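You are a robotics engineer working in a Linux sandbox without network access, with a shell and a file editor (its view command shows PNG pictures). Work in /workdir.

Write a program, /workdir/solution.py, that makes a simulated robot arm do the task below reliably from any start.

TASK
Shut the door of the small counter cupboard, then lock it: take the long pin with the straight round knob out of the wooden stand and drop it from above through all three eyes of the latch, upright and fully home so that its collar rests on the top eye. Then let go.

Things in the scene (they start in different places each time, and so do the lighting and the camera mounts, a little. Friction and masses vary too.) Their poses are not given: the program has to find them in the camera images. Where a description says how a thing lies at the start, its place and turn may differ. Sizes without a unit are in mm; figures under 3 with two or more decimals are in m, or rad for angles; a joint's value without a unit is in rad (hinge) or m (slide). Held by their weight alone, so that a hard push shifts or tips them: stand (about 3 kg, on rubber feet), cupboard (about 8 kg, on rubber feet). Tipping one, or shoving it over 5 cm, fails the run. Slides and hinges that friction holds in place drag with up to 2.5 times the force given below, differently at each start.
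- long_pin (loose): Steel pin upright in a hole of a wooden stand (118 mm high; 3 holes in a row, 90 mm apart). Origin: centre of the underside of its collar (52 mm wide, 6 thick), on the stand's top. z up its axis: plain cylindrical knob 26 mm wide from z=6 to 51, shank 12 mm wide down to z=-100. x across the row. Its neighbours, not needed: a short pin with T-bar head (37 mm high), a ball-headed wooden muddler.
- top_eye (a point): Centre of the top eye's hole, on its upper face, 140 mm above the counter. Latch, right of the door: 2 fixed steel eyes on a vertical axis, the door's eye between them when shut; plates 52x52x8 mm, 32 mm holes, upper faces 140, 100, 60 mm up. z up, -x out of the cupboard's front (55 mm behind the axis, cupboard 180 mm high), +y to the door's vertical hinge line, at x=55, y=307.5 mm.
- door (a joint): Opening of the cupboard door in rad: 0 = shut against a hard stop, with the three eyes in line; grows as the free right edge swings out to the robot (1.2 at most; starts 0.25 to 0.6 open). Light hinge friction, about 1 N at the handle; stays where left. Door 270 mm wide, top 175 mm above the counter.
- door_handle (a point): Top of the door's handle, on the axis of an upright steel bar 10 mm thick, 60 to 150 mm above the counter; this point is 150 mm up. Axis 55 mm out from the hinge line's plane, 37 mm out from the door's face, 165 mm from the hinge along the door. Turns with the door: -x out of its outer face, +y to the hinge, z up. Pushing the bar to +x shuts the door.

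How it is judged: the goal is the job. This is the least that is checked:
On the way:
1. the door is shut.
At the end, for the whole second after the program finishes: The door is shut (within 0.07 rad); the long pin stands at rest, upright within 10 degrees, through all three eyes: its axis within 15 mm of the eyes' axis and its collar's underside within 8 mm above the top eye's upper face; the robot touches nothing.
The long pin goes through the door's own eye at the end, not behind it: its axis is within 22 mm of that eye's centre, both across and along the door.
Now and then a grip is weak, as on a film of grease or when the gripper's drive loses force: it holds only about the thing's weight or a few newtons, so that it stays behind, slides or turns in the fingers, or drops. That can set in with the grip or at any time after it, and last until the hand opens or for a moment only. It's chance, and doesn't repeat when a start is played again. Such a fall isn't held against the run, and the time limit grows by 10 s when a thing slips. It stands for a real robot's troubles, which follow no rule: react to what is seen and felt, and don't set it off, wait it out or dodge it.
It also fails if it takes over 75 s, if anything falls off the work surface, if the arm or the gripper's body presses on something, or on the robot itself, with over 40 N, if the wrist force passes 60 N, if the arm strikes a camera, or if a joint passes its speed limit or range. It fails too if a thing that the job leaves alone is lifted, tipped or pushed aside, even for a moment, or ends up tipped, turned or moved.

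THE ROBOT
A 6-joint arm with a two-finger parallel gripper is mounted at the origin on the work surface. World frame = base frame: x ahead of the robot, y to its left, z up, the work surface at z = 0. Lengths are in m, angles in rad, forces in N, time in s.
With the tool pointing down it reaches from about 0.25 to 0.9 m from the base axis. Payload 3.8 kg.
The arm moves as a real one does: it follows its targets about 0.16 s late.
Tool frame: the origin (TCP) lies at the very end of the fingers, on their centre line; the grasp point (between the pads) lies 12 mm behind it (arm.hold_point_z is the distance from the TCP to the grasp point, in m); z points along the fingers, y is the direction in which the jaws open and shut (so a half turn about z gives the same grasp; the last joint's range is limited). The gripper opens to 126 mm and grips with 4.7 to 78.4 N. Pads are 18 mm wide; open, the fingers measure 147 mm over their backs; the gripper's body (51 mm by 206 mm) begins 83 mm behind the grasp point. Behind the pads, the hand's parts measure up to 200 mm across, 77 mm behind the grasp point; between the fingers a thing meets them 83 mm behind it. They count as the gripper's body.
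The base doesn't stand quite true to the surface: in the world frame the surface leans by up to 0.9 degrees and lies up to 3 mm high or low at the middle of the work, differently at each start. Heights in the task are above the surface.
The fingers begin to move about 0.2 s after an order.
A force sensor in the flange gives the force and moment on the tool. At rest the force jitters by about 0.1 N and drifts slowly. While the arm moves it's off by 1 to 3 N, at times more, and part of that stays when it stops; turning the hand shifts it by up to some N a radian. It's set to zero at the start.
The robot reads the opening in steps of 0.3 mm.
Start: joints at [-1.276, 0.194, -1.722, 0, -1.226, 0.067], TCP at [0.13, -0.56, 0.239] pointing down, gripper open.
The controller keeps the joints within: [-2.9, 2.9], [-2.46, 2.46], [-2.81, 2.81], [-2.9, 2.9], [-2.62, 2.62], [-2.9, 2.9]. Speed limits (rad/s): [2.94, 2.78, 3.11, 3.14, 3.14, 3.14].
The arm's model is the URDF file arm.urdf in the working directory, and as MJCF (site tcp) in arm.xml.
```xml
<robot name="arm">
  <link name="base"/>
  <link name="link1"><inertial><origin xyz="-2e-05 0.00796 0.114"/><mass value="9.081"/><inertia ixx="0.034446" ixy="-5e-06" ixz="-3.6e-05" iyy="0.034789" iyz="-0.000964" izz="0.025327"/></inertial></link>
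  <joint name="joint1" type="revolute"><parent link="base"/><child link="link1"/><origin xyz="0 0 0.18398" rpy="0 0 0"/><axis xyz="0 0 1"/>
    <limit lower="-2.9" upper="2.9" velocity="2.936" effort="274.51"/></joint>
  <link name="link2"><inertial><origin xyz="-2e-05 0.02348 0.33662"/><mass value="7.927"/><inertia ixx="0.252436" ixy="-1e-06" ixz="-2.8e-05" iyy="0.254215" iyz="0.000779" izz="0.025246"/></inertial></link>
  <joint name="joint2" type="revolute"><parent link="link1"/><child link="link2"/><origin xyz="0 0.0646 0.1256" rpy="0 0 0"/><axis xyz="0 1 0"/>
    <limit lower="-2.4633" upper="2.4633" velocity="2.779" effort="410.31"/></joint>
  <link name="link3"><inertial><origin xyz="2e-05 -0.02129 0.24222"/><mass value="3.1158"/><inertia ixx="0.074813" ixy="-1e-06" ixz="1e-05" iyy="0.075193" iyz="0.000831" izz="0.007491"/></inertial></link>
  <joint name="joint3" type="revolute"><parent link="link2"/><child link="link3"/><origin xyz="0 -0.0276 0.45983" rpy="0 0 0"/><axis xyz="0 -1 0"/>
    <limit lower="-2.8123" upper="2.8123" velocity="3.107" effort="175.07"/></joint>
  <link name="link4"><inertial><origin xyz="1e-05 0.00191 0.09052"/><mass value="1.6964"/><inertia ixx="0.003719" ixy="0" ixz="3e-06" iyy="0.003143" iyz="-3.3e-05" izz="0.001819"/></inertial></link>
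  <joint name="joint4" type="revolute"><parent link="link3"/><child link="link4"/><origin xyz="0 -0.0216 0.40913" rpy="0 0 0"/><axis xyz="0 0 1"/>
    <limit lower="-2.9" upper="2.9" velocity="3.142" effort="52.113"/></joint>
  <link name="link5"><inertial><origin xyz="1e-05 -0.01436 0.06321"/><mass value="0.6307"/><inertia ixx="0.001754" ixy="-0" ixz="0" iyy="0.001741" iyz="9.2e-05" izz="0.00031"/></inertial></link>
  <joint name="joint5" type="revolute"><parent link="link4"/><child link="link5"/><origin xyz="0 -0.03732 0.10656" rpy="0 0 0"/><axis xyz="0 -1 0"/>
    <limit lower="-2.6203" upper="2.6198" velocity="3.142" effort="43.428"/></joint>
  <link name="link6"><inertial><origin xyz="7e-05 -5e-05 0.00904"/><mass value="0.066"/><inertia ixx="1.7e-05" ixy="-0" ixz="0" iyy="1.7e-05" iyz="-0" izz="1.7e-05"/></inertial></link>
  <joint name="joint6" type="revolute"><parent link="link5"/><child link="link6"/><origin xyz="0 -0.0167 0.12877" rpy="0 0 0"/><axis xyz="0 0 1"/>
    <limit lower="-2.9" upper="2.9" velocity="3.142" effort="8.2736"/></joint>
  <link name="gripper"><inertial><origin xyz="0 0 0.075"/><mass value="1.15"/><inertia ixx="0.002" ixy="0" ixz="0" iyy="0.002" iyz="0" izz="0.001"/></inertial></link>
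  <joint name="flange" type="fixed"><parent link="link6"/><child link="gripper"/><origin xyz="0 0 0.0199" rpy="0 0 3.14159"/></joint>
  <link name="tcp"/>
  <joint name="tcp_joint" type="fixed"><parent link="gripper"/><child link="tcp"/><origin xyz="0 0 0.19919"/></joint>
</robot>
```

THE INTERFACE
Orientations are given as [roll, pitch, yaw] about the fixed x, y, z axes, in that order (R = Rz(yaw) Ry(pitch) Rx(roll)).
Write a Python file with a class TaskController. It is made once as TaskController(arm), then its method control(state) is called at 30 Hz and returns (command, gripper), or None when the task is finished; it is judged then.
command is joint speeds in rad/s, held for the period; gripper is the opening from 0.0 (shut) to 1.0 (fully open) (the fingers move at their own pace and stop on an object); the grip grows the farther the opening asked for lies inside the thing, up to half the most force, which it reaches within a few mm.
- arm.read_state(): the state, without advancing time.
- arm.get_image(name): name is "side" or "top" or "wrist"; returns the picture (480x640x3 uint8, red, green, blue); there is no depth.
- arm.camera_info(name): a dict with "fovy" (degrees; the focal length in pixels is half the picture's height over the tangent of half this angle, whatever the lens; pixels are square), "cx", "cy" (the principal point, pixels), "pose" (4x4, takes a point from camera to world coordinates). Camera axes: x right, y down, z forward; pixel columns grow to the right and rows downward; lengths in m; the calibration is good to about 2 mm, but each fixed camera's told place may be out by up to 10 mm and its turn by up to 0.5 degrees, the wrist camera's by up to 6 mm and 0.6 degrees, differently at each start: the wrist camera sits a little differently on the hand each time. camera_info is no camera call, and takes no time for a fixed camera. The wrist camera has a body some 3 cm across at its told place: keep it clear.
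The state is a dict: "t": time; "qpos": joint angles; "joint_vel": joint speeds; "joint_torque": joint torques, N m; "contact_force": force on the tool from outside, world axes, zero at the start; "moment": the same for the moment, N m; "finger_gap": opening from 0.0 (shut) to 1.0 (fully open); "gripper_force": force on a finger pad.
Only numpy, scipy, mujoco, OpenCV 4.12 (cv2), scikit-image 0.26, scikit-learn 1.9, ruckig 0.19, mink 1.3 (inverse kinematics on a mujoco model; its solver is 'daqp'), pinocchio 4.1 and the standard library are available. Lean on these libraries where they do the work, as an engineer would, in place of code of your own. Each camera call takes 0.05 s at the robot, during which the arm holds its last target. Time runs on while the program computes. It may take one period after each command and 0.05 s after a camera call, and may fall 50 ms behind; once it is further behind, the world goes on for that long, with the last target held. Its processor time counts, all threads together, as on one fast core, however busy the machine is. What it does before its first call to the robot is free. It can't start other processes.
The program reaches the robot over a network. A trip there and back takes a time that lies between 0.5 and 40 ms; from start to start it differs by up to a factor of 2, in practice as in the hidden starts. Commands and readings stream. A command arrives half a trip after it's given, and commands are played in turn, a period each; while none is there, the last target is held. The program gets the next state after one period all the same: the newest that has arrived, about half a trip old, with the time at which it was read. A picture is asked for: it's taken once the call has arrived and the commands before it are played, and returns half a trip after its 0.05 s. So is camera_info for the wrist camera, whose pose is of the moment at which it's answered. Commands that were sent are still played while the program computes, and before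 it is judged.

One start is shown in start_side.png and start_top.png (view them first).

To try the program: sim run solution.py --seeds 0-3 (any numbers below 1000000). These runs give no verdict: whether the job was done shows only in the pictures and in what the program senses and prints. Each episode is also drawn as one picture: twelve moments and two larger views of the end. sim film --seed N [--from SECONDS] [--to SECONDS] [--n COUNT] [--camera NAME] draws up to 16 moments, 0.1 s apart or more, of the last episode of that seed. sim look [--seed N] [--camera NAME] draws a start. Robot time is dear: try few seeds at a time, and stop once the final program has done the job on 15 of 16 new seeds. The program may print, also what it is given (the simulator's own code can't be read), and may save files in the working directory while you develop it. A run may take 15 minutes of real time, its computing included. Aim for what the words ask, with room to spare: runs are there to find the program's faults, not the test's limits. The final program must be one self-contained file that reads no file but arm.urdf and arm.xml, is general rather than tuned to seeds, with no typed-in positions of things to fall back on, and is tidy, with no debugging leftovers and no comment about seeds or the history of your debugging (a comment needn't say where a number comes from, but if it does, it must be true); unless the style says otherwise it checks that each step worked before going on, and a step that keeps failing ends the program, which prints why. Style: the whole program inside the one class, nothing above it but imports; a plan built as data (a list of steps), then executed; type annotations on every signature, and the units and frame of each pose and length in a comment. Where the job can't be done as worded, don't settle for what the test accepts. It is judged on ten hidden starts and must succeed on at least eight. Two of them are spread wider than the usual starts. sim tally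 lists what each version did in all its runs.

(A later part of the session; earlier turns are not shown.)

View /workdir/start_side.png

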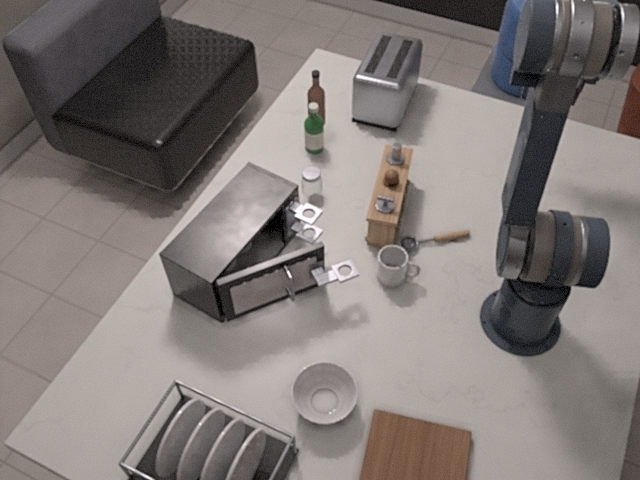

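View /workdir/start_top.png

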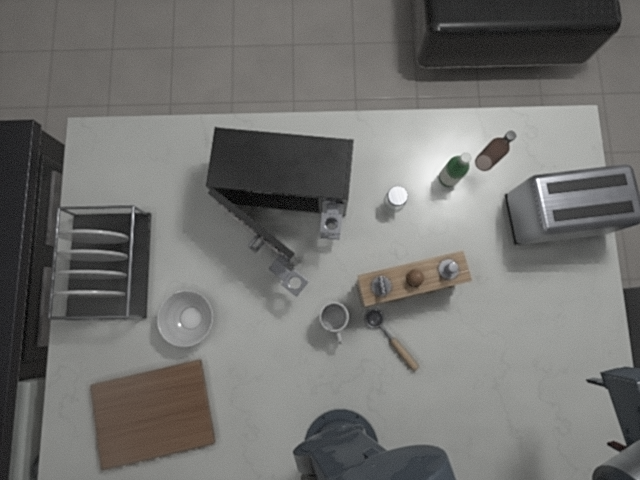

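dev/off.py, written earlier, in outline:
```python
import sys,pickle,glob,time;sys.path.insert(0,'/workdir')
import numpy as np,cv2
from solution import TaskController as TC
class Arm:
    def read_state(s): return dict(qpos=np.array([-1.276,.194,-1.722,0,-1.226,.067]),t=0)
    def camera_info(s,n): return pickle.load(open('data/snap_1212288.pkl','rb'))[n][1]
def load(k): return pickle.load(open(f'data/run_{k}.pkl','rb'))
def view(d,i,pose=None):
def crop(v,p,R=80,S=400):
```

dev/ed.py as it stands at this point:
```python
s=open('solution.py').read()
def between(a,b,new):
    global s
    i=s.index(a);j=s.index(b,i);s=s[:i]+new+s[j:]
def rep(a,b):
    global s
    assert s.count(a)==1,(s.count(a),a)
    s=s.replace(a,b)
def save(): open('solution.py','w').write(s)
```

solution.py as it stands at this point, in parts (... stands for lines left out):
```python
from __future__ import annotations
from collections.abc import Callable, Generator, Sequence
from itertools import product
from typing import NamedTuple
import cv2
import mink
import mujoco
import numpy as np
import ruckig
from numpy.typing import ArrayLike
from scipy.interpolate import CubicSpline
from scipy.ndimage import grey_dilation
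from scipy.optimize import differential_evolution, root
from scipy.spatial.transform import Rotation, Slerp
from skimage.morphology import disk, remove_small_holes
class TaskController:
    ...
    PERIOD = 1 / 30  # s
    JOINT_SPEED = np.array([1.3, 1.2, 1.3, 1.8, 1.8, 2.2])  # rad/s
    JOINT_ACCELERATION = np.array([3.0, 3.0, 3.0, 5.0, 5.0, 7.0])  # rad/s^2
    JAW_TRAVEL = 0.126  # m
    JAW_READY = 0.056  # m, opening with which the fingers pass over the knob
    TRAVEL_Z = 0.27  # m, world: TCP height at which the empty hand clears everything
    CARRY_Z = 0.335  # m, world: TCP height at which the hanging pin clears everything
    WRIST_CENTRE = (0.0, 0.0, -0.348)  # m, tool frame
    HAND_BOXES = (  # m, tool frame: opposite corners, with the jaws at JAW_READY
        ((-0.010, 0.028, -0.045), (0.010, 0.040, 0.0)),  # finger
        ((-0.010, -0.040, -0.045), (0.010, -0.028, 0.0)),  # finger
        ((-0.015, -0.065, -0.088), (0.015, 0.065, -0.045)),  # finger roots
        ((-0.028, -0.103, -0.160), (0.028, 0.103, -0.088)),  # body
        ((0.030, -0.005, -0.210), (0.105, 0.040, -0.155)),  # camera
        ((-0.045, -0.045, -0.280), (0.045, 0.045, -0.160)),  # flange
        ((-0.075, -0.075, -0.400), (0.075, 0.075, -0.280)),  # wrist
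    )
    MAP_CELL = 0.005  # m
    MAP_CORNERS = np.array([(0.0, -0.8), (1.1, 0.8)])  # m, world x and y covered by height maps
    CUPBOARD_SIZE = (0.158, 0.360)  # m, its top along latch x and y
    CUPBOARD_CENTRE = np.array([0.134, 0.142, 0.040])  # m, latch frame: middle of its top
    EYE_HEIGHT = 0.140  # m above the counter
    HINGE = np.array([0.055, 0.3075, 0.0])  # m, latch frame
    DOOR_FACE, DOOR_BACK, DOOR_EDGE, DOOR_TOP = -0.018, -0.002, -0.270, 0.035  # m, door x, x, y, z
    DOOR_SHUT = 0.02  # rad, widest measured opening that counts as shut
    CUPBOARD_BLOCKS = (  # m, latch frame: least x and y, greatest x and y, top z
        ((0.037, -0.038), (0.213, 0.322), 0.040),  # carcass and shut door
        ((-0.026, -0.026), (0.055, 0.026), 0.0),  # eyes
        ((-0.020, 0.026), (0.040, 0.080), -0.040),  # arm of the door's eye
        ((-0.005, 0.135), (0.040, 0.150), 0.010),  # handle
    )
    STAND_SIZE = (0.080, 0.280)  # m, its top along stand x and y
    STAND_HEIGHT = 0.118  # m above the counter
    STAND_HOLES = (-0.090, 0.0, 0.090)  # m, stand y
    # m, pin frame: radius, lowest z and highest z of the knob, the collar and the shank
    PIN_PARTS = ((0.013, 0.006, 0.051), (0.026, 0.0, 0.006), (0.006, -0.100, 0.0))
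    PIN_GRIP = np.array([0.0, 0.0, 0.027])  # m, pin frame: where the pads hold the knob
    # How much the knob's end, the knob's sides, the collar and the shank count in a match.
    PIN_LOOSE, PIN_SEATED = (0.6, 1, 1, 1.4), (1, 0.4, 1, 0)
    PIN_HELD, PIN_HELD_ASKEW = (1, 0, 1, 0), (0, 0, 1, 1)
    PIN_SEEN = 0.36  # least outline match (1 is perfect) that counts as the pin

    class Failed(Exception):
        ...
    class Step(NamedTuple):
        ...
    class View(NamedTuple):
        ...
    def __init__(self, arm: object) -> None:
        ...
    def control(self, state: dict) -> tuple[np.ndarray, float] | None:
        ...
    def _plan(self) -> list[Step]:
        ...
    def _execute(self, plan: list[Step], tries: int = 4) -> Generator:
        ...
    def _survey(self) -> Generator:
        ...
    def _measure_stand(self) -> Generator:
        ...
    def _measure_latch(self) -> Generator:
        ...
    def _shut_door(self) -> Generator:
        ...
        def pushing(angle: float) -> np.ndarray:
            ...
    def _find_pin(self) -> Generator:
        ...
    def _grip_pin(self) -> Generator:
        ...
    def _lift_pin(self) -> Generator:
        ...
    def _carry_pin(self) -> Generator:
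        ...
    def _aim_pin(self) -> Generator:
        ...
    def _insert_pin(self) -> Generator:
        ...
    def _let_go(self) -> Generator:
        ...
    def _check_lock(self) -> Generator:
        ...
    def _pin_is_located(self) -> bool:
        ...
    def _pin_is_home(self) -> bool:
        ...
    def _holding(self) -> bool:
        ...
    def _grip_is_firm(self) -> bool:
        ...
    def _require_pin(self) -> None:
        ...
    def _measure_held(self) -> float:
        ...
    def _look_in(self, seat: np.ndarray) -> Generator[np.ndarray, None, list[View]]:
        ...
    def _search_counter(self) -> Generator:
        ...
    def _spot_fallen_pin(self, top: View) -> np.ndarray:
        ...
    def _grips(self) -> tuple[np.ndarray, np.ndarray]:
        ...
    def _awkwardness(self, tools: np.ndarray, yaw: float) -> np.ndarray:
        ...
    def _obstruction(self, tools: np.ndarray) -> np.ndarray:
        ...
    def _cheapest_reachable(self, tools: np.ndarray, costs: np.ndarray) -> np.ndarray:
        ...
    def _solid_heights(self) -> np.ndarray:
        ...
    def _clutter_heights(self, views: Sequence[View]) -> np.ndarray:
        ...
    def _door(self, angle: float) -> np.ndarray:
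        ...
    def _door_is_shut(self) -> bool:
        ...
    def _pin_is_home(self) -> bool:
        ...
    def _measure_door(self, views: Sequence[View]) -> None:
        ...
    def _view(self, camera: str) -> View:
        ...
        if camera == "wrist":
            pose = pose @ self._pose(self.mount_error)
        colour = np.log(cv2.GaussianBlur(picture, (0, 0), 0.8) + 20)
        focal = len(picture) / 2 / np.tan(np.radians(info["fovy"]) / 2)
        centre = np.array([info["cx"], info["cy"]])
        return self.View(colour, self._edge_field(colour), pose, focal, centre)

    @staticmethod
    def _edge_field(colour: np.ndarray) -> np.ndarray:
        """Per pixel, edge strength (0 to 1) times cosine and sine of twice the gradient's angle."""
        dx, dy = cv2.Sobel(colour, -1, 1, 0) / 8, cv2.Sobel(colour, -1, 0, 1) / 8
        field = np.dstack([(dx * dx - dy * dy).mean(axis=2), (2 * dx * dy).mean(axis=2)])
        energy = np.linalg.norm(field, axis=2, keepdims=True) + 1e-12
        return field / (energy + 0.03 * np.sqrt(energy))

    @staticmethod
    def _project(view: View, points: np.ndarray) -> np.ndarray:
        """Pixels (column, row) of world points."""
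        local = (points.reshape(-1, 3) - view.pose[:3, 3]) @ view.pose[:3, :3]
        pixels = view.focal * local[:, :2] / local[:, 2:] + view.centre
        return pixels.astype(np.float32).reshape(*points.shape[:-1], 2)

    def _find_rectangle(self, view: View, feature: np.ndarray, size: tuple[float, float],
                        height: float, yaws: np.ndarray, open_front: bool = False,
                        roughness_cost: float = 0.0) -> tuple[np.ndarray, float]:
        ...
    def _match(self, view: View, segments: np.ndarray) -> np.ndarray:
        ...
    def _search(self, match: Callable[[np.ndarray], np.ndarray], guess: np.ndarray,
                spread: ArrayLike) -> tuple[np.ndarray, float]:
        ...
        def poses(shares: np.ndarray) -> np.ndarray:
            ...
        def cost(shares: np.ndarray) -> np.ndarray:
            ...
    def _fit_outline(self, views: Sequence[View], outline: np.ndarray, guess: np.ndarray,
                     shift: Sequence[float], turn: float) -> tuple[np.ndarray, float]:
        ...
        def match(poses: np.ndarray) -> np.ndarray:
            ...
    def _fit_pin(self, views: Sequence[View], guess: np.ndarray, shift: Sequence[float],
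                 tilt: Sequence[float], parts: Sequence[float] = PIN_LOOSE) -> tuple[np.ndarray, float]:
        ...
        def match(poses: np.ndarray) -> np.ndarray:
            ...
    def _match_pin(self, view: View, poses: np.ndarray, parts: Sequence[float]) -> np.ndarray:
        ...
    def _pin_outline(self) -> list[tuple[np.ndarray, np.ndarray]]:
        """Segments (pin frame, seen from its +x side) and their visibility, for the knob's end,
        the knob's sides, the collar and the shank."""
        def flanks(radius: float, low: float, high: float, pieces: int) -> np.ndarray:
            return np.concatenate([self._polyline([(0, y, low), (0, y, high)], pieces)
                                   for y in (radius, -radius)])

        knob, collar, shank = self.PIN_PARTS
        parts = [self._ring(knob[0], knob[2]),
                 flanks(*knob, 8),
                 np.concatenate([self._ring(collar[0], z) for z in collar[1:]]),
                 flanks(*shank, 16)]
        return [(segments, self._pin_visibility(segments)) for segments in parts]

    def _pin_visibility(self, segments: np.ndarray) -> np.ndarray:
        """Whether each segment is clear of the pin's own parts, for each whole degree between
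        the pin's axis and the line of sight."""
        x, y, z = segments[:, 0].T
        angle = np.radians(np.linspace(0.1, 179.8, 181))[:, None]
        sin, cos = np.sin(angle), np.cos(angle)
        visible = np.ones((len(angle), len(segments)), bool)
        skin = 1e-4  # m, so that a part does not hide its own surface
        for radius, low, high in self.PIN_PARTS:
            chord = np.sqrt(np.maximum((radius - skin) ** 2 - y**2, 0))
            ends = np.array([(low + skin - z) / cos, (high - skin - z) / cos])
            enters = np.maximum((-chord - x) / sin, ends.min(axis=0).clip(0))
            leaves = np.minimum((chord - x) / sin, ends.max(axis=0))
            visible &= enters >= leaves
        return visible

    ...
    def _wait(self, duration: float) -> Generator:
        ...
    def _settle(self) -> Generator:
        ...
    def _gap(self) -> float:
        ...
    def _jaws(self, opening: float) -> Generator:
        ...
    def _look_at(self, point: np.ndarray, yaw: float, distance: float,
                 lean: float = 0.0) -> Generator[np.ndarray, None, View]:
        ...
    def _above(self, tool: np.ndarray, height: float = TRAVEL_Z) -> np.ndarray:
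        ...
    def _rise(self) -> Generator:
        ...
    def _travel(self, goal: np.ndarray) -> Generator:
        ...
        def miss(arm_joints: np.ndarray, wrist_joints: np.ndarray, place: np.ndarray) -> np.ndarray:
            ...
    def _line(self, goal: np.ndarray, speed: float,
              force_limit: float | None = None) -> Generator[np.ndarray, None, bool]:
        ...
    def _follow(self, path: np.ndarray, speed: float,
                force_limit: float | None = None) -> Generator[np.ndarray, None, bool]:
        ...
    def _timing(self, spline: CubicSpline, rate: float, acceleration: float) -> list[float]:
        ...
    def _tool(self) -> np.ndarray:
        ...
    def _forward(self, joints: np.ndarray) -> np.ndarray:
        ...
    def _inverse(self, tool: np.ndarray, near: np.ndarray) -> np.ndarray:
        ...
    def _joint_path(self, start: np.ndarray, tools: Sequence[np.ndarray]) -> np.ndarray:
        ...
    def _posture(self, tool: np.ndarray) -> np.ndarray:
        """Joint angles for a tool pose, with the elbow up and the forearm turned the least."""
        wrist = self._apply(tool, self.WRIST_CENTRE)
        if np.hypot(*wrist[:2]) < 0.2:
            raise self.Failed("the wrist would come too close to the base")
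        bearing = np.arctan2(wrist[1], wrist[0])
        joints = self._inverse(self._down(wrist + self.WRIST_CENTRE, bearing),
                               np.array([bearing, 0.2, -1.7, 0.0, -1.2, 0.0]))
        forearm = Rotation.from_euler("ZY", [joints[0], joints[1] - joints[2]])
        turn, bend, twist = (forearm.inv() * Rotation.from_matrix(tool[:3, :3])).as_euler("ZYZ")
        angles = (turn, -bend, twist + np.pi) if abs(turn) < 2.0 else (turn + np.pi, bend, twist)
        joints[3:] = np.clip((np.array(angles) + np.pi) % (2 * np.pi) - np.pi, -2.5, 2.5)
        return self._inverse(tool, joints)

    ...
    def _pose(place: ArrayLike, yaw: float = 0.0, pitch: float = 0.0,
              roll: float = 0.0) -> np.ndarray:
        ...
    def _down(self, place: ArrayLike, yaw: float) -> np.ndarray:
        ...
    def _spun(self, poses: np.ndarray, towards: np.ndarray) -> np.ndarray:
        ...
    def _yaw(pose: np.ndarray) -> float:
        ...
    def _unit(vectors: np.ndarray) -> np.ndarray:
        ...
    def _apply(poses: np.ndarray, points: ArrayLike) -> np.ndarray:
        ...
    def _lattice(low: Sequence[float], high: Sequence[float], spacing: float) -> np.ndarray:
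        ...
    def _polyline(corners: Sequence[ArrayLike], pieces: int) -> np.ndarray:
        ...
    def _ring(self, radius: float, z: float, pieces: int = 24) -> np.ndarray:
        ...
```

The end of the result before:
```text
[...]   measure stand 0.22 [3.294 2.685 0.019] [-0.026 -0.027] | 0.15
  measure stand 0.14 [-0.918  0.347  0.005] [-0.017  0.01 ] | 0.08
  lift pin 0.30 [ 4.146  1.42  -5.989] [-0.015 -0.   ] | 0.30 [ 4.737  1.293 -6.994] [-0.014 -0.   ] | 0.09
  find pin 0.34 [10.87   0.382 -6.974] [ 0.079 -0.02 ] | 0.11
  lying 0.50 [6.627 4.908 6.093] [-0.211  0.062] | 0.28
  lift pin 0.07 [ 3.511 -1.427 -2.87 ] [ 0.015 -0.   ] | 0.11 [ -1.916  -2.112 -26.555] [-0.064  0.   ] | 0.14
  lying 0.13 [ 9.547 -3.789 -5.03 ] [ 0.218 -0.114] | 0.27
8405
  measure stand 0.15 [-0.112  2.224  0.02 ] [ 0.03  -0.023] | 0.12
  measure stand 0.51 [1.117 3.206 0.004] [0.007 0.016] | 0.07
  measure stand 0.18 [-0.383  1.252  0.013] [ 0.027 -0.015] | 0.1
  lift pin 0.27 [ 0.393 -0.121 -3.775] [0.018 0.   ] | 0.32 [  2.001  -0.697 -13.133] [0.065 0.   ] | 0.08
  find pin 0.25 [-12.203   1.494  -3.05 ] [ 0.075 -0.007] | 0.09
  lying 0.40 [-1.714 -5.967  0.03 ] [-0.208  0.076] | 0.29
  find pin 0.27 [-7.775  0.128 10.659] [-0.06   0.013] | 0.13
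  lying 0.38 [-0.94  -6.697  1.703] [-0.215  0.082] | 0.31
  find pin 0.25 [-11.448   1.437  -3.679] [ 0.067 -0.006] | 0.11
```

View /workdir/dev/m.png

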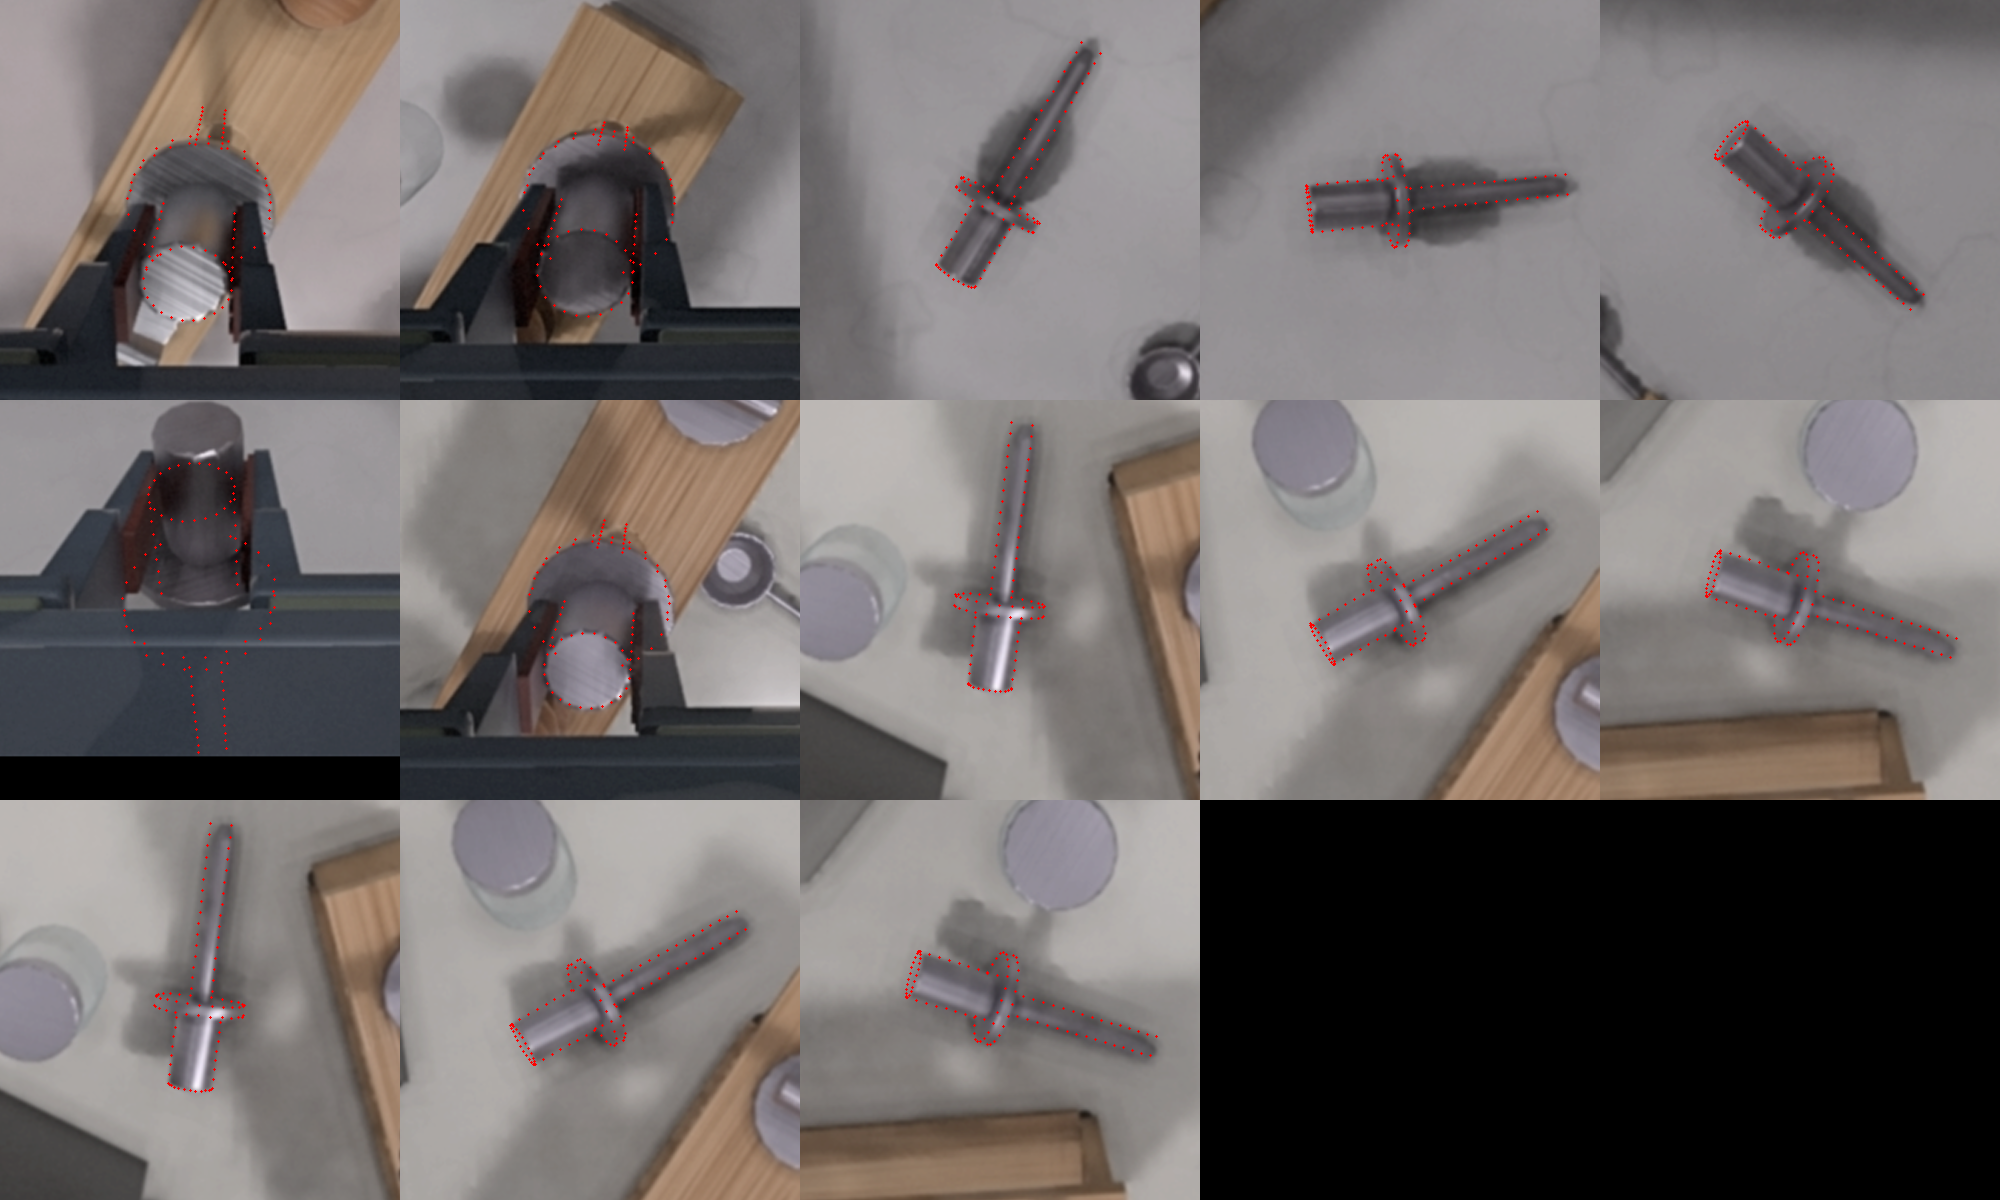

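```bash
cd /workdir; cat > dev/t7.py <<'E'
import sys;sys.path.insert(0,'dev')
from off import *
I=[];K=(81226,97856,74188,39828,8405)
for k in K:
    d=load(k);ims=np.array([d['views'][i][2] for i in range(2,7)]).astype('f4');im=np.median(ims,0)
    me=(np.linalg.inv(d['views'][2][3])@d['calls'][0][2][0])[:3,3]
    L=np.log(ims+20);dark=(L.mean(3).max(0)<np.log(105))|((L[...,0]-L[...,1]).min(0)>.1);dark[:260]=0;dark[330:]=0
    v=view(d,2,d['mount']@C._pose(me));P=C._project(v,np.array([(x,y,0) for x in(.009,-.009) for y in(-.063,.063)]))
    l=np.where(dark[:,:280].any(0))[0].max();r=280+np.where(dark[:,280:].any(0))[0].min()
    print(k,me*1e3,'seen',l,r,r-l,'pred',P[2:,0],P[3,0]-P[2,0],'f',v.focal)
    im=cv2.resize(im[250:400,60:520,::-1].astype('u1'),None,fx=3,fy=3,interpolation=2)
    for p in P: cv2.circle(im,tuple(((p-(60,250))*3+1).astype(int)),2,(0,255,0),-1)
    I.append(im)
tile(I,1)
for r0,z in((.013,.051),(.026,.006)):
  for k in K:
    d=load(k);c=max(d['calls'][:3],key=lambda c:c[5]);V=[view(d,i,q) for i,q in zip(c[1],c[2])]
    R=r0+np.arange(-.0015,.0011,.00025);o=[C._fit_outline(V,C._ring(r,z,48),C._pose(np.r_[c[4][:2,3],d['stand'][2,3]]),(.003,.003,.005),0) for r in R];i=np.argmax([x[1] for x in o]);print(r0,R[i].round(5),round(o[i][1],2),round(1e3*(o[i][0][2,3]-d['stand'][2,3]),1))
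E
python dev/t7.py
```

View /workdir/dev/m.png

```text
81226 [-22.477 136.427  45.048] seen 158 414 256 pred [168.07  490.703] 322.63254 f 389.2979527447169
Traceback (most recent call last):
  File "/workdir/dev/t7.py", line 9, in <module>
    l=np.where(dark[:,:280].any(0))[0].max();r=280+np.where(dark[:,280:].any(0))[0].min()
                                                   ~~~~~~~~~~~~~~~~~~~~~~~~~~~~~~~~~~~~^^
ValueError: zero-size array to reduction operation minimum which has no identity
```

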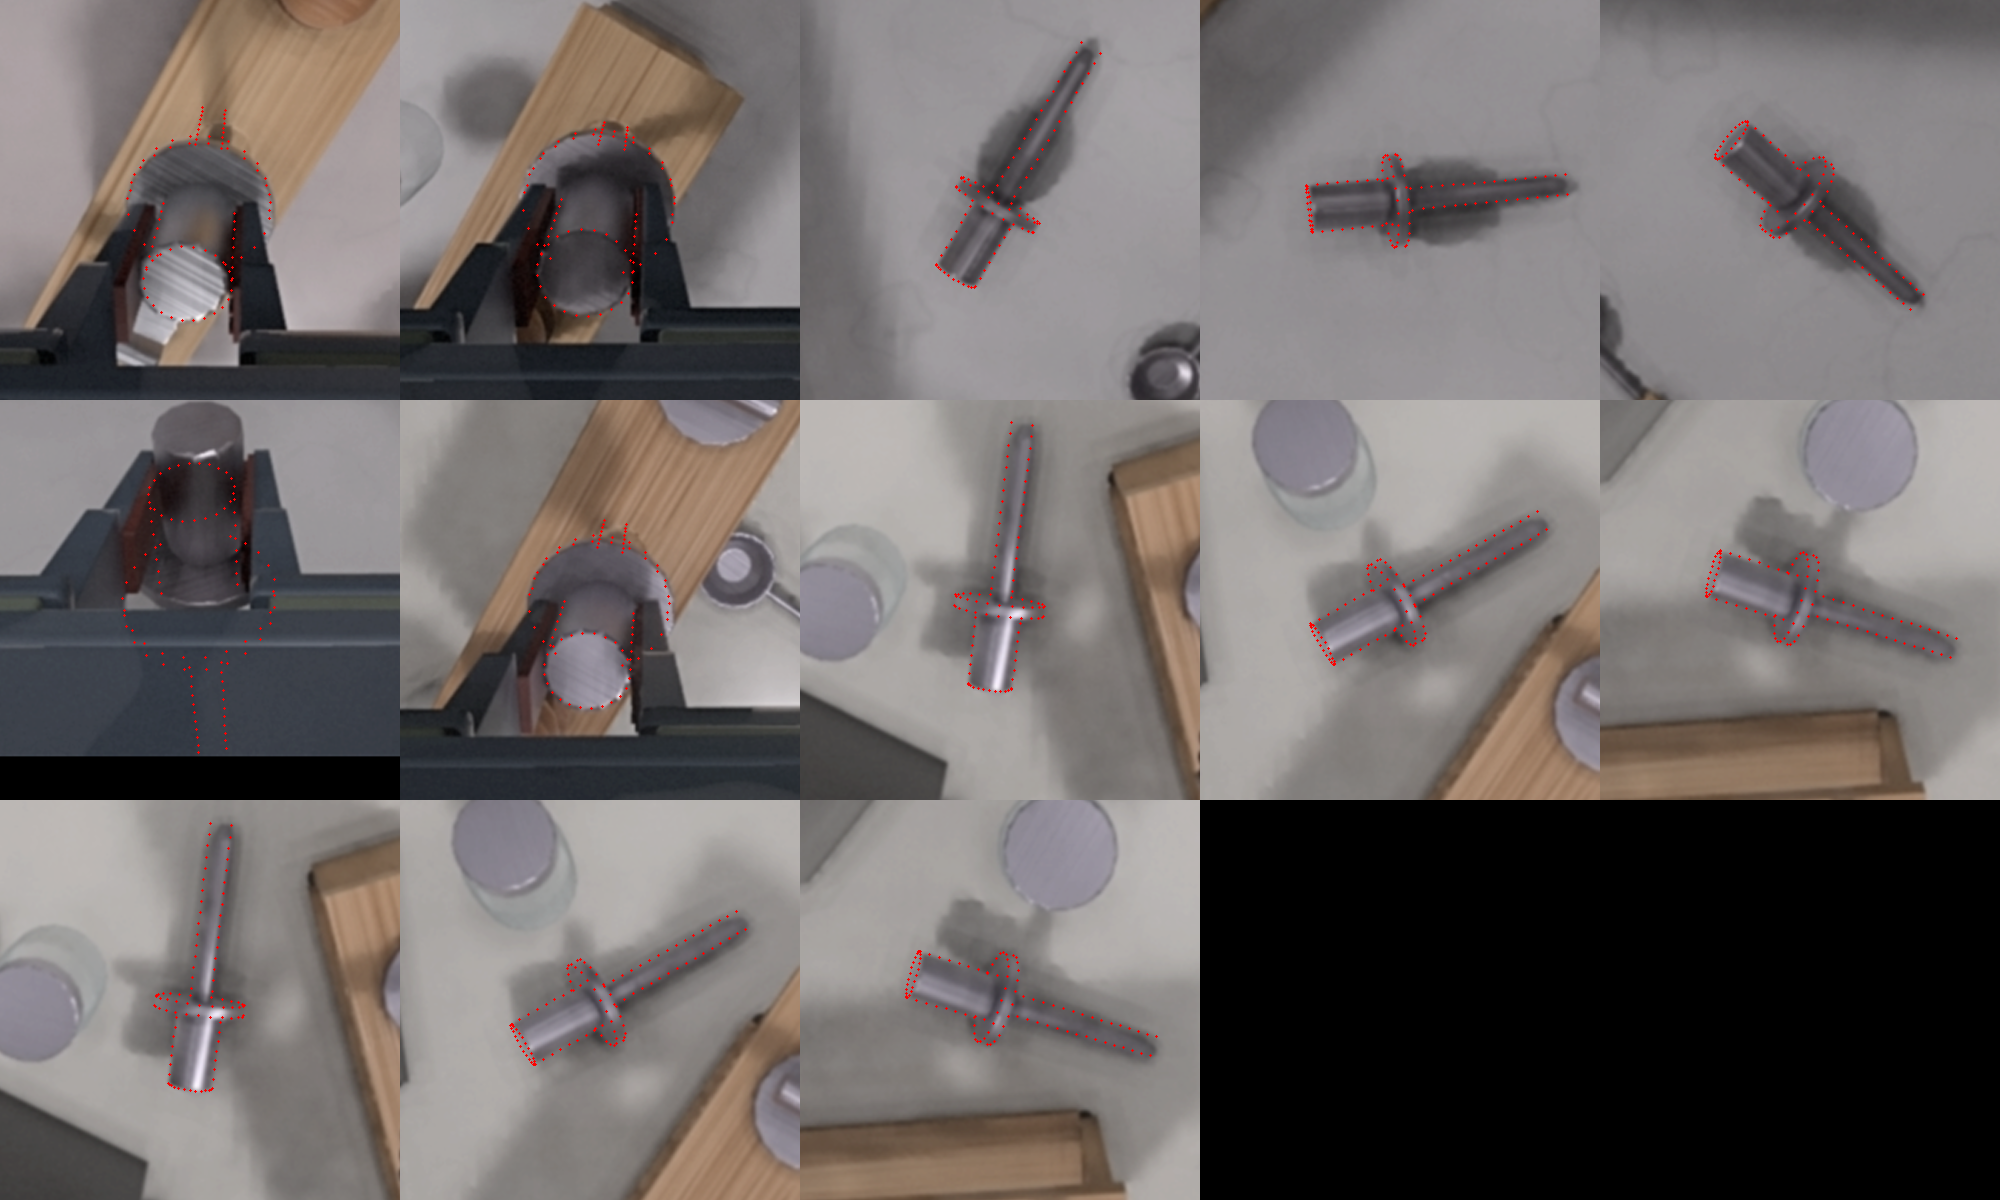

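```bash
cd /workdir; sed -i "s/me=(np.linalg.inv(d\['views'\]\[2\]\[3\])/me=(np.linalg.inv(d['views'][d['calls'][0][1][0]][3])/; s/for i in range(2,7)/for i in range(2,6)/; s/;dark=(L.mean(3).max(0)<np.log(105))|((L\[...,0\]-L\[...,1\]).min(0)>.1)/;dark=np.median(ims[...,1],0)<.55*np.median(ims[:,:250,:,1])/" dev/t7.py; python dev/t7.py
```

View /workdir/dev/m.png

```text
81226 [ 0.237 -4.54   0.831] seen 158 415 257 pred [156.836 406.769] 249.93256 f 389.2979527447169
97856 [ 4.588 -3.801 -0.971] seen 148 301 153 pred [149.356 397.505] 248.14816 f 389.2979527447169
74188 [-2.162 -4.684 -1.198] seen 160 283 123 pred [162.808 410.675] 247.86665 f 389.2979527447169
39828 [ 0.813 -1.968  6.943] seen 155 322 167 pred [150.061 408.557] 258.49622 f 389.2979527447169
8405 [ 0.165  1.313 -5.065] seen 216 409 193 pred [161.316 404.431] 243.11493 f 389.2979527447169
0.013 0.01225 0.52 -2.6
0.013 0.0115 0.52 -1.4
0.013 0.0125 0.47 -2.2
0.013 0.012 0.49 5.0
0.013 0.0115 0.53 -0.8
0.026 0.02575 0.66 -0.7
0.026 0.02525 0.52 0.0
0.026 0.02475 0.5 -0.7
0.026 0.02525 0.51 5.0
0.026 0.0255 0.63 -0.1
```

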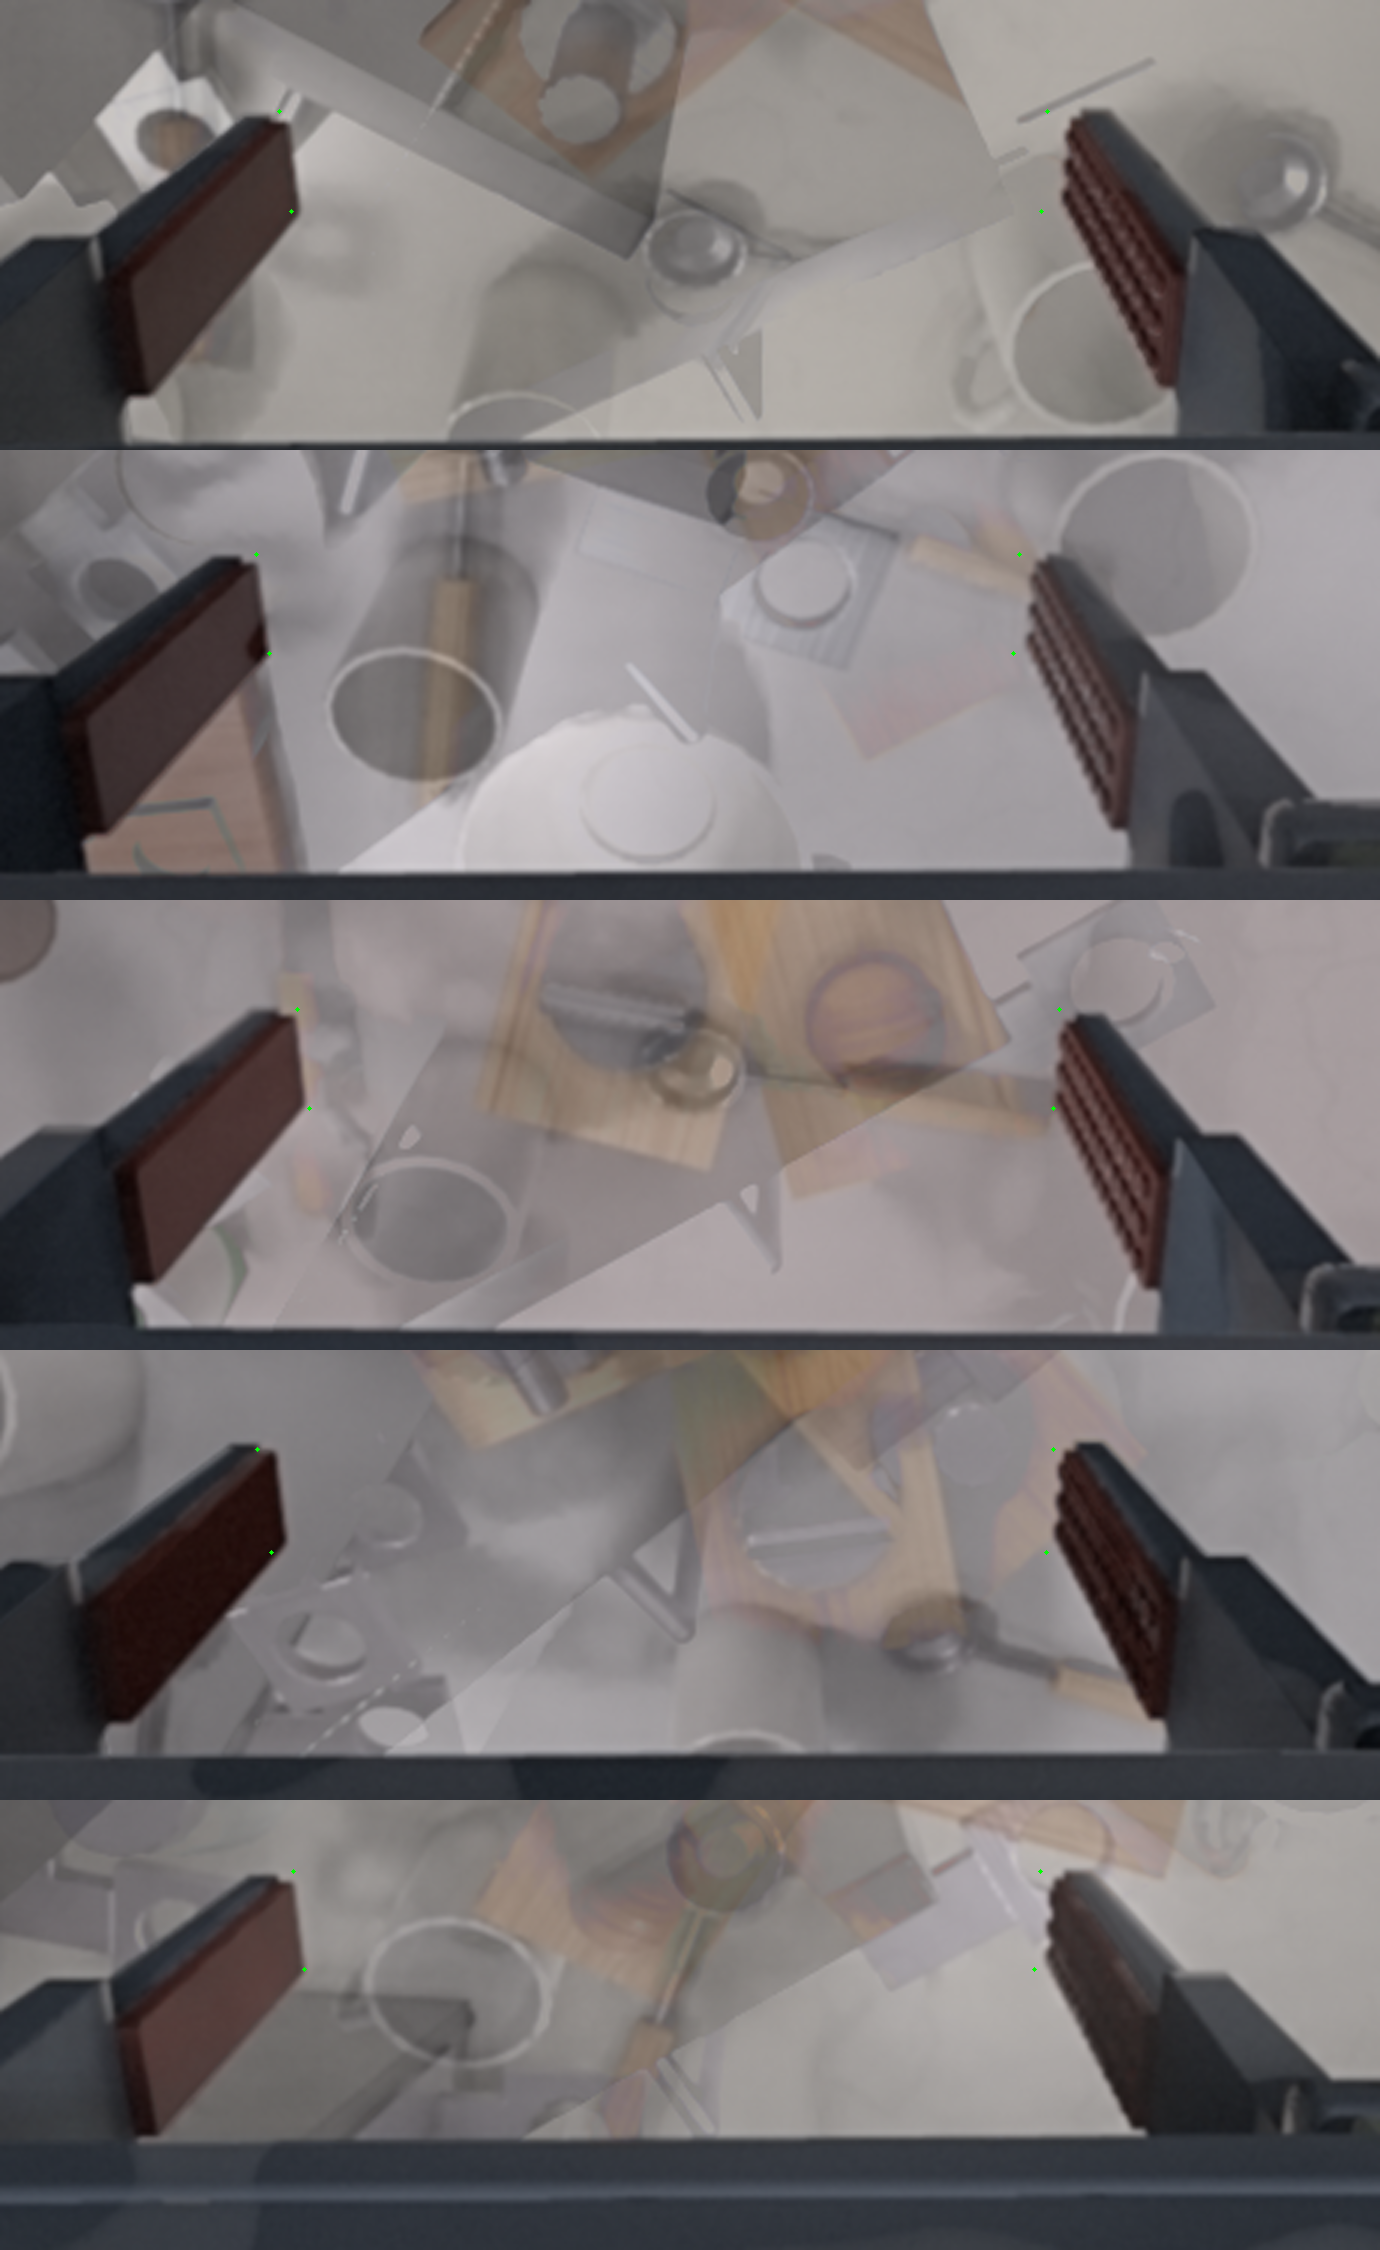

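```bash
cd /workdir; python - <<'E'
import sys;sys.path.insert(0,'dev')
from ed import *
rep("        knob, collar, shank = self.PIN_PARTS\n","        knob, collar, shank = self.PIN_PARTS * (self.PIN_LOOKS, 1, 1)\n")
rep("for radius, low, high in self.PIN_PARTS:\n            chord","for radius, low, high in self.PIN_PARTS * (self.PIN_LOOKS, 1, 1):\n            chord")
rep("PIN_PARTS = ((0.013, 0.006, 0.051), (0.026, 0.0, 0.006), (0.006, -0.100, 0.0))\n","PIN_PARTS = np.array([(0.013, 0.006, 0.051), (0.026, 0.0, 0.006), (0.006, -0.100, 0.0)])\n    PIN_LOOKS = 0.97  # share of those radii at which its edges show in a picture\n")
between("        angles = (turn, -bend","    @staticmethod\n    def _pose",'''        wrists = np.array([(turn, -bend, twist + np.pi), (turn + np.pi, bend, twist)])
        wrists = (wrists + np.pi) % (2 * np.pi) - np.pi
        for angles in wrists if abs(turn) < 2.0 else wrists[::-1]:
            if (np.abs(angles) < self.model.jnt_range[3:, 1] - 0.2).all():
                joints[3:] = angles
                return self._inverse(tool, joints)
        raise self.Failed("the wrist cannot turn that far")

''')
save()
E
cat > dev/t8.py <<'E'
import sys;sys.path.insert(0,'dev')
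from off import *
for k in(81226,97856,74188,39828,8405):
    d=load(k);C.latch,C.stand=d['latch'],d['stand'];C.pin_hole=C.STAND_HOLES[np.argmax([c[5] for c in d['calls'][:3]])]
    T=[i for i,v in enumerate(d['views']) if v[1]!='wrist'];t=time.time()
    C.clutter=C._clutter_heights([view(d,i) for i in T[:4]]) if len(T)>3 else C.clutter*0
    t1=time.time();g,sl=C._grips();cost=C._obstruction(C.latch@g);print(k,C.latch[:3,3],t1-t,time.time()-t1,len(C.hand_points));o=''
    for G,c,s in zip(g,cost,sl[:,0]):
        if abs(s)<.6: continue
        try:
            r=C._cheapest_reachable(C.latch@G,c);i=np.abs(C.latch@G-r).sum((1,2)).argmin();o+=f' {np.degrees(s):.0f}:{c[i]:.1f}@{np.degrees(np.arctan2(r[1,2],r[0,2])):.0f}'
        except C.Failed: o+=f' {np.degrees(s):.0f}:X'
    print(o)
E
python dev/t8.py
```

```text
81226 [0.535 0.033 0.147] 0.0002124309539794922 0.07082581520080566 1303
 -100:0.9@-22 -90:X -80:X -70:X -60:X -50:X -40:0.4@-22 40:0.4@-22 50:X 60:X 70:X 80:X 90:X 100:X
97856 [0.456 0.119 0.145] 8.940696716308594e-05 0.05012655258178711 1303
 -100:X -90:X -80:X -70:X -60:X -50:X -40:X 40:X 50:X 60:X 70:X 80:X 90:X 100:X
74188 [ 0.449 -0.041  0.138] 0.35619544982910156 0.05208730697631836 1303
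 -100:X -90:X -80:X -70:X -60:X -50:X -40:X 40:1.9@158 50:X 60:X 70:X 80:X 90:X 100:X
39828 [0.495 0.033 0.137] 0.303788423538208 0.04853510856628418 1303
 -100:2.2@-28 -90:X -80:X -70:X -60:X -50:X -40:2.0@17 40:X 50:X 60:X 70:X 80:X 90:X 100:X
8405 [0.504 0.036 0.14 ] 0.31574201583862305 0.04998445510864258 1303
 -100:X -90:X -80:X -70:X -60:X -50:X -40:X 40:X 50:X 60:X 70:X 80:X 90:X 100:X
```

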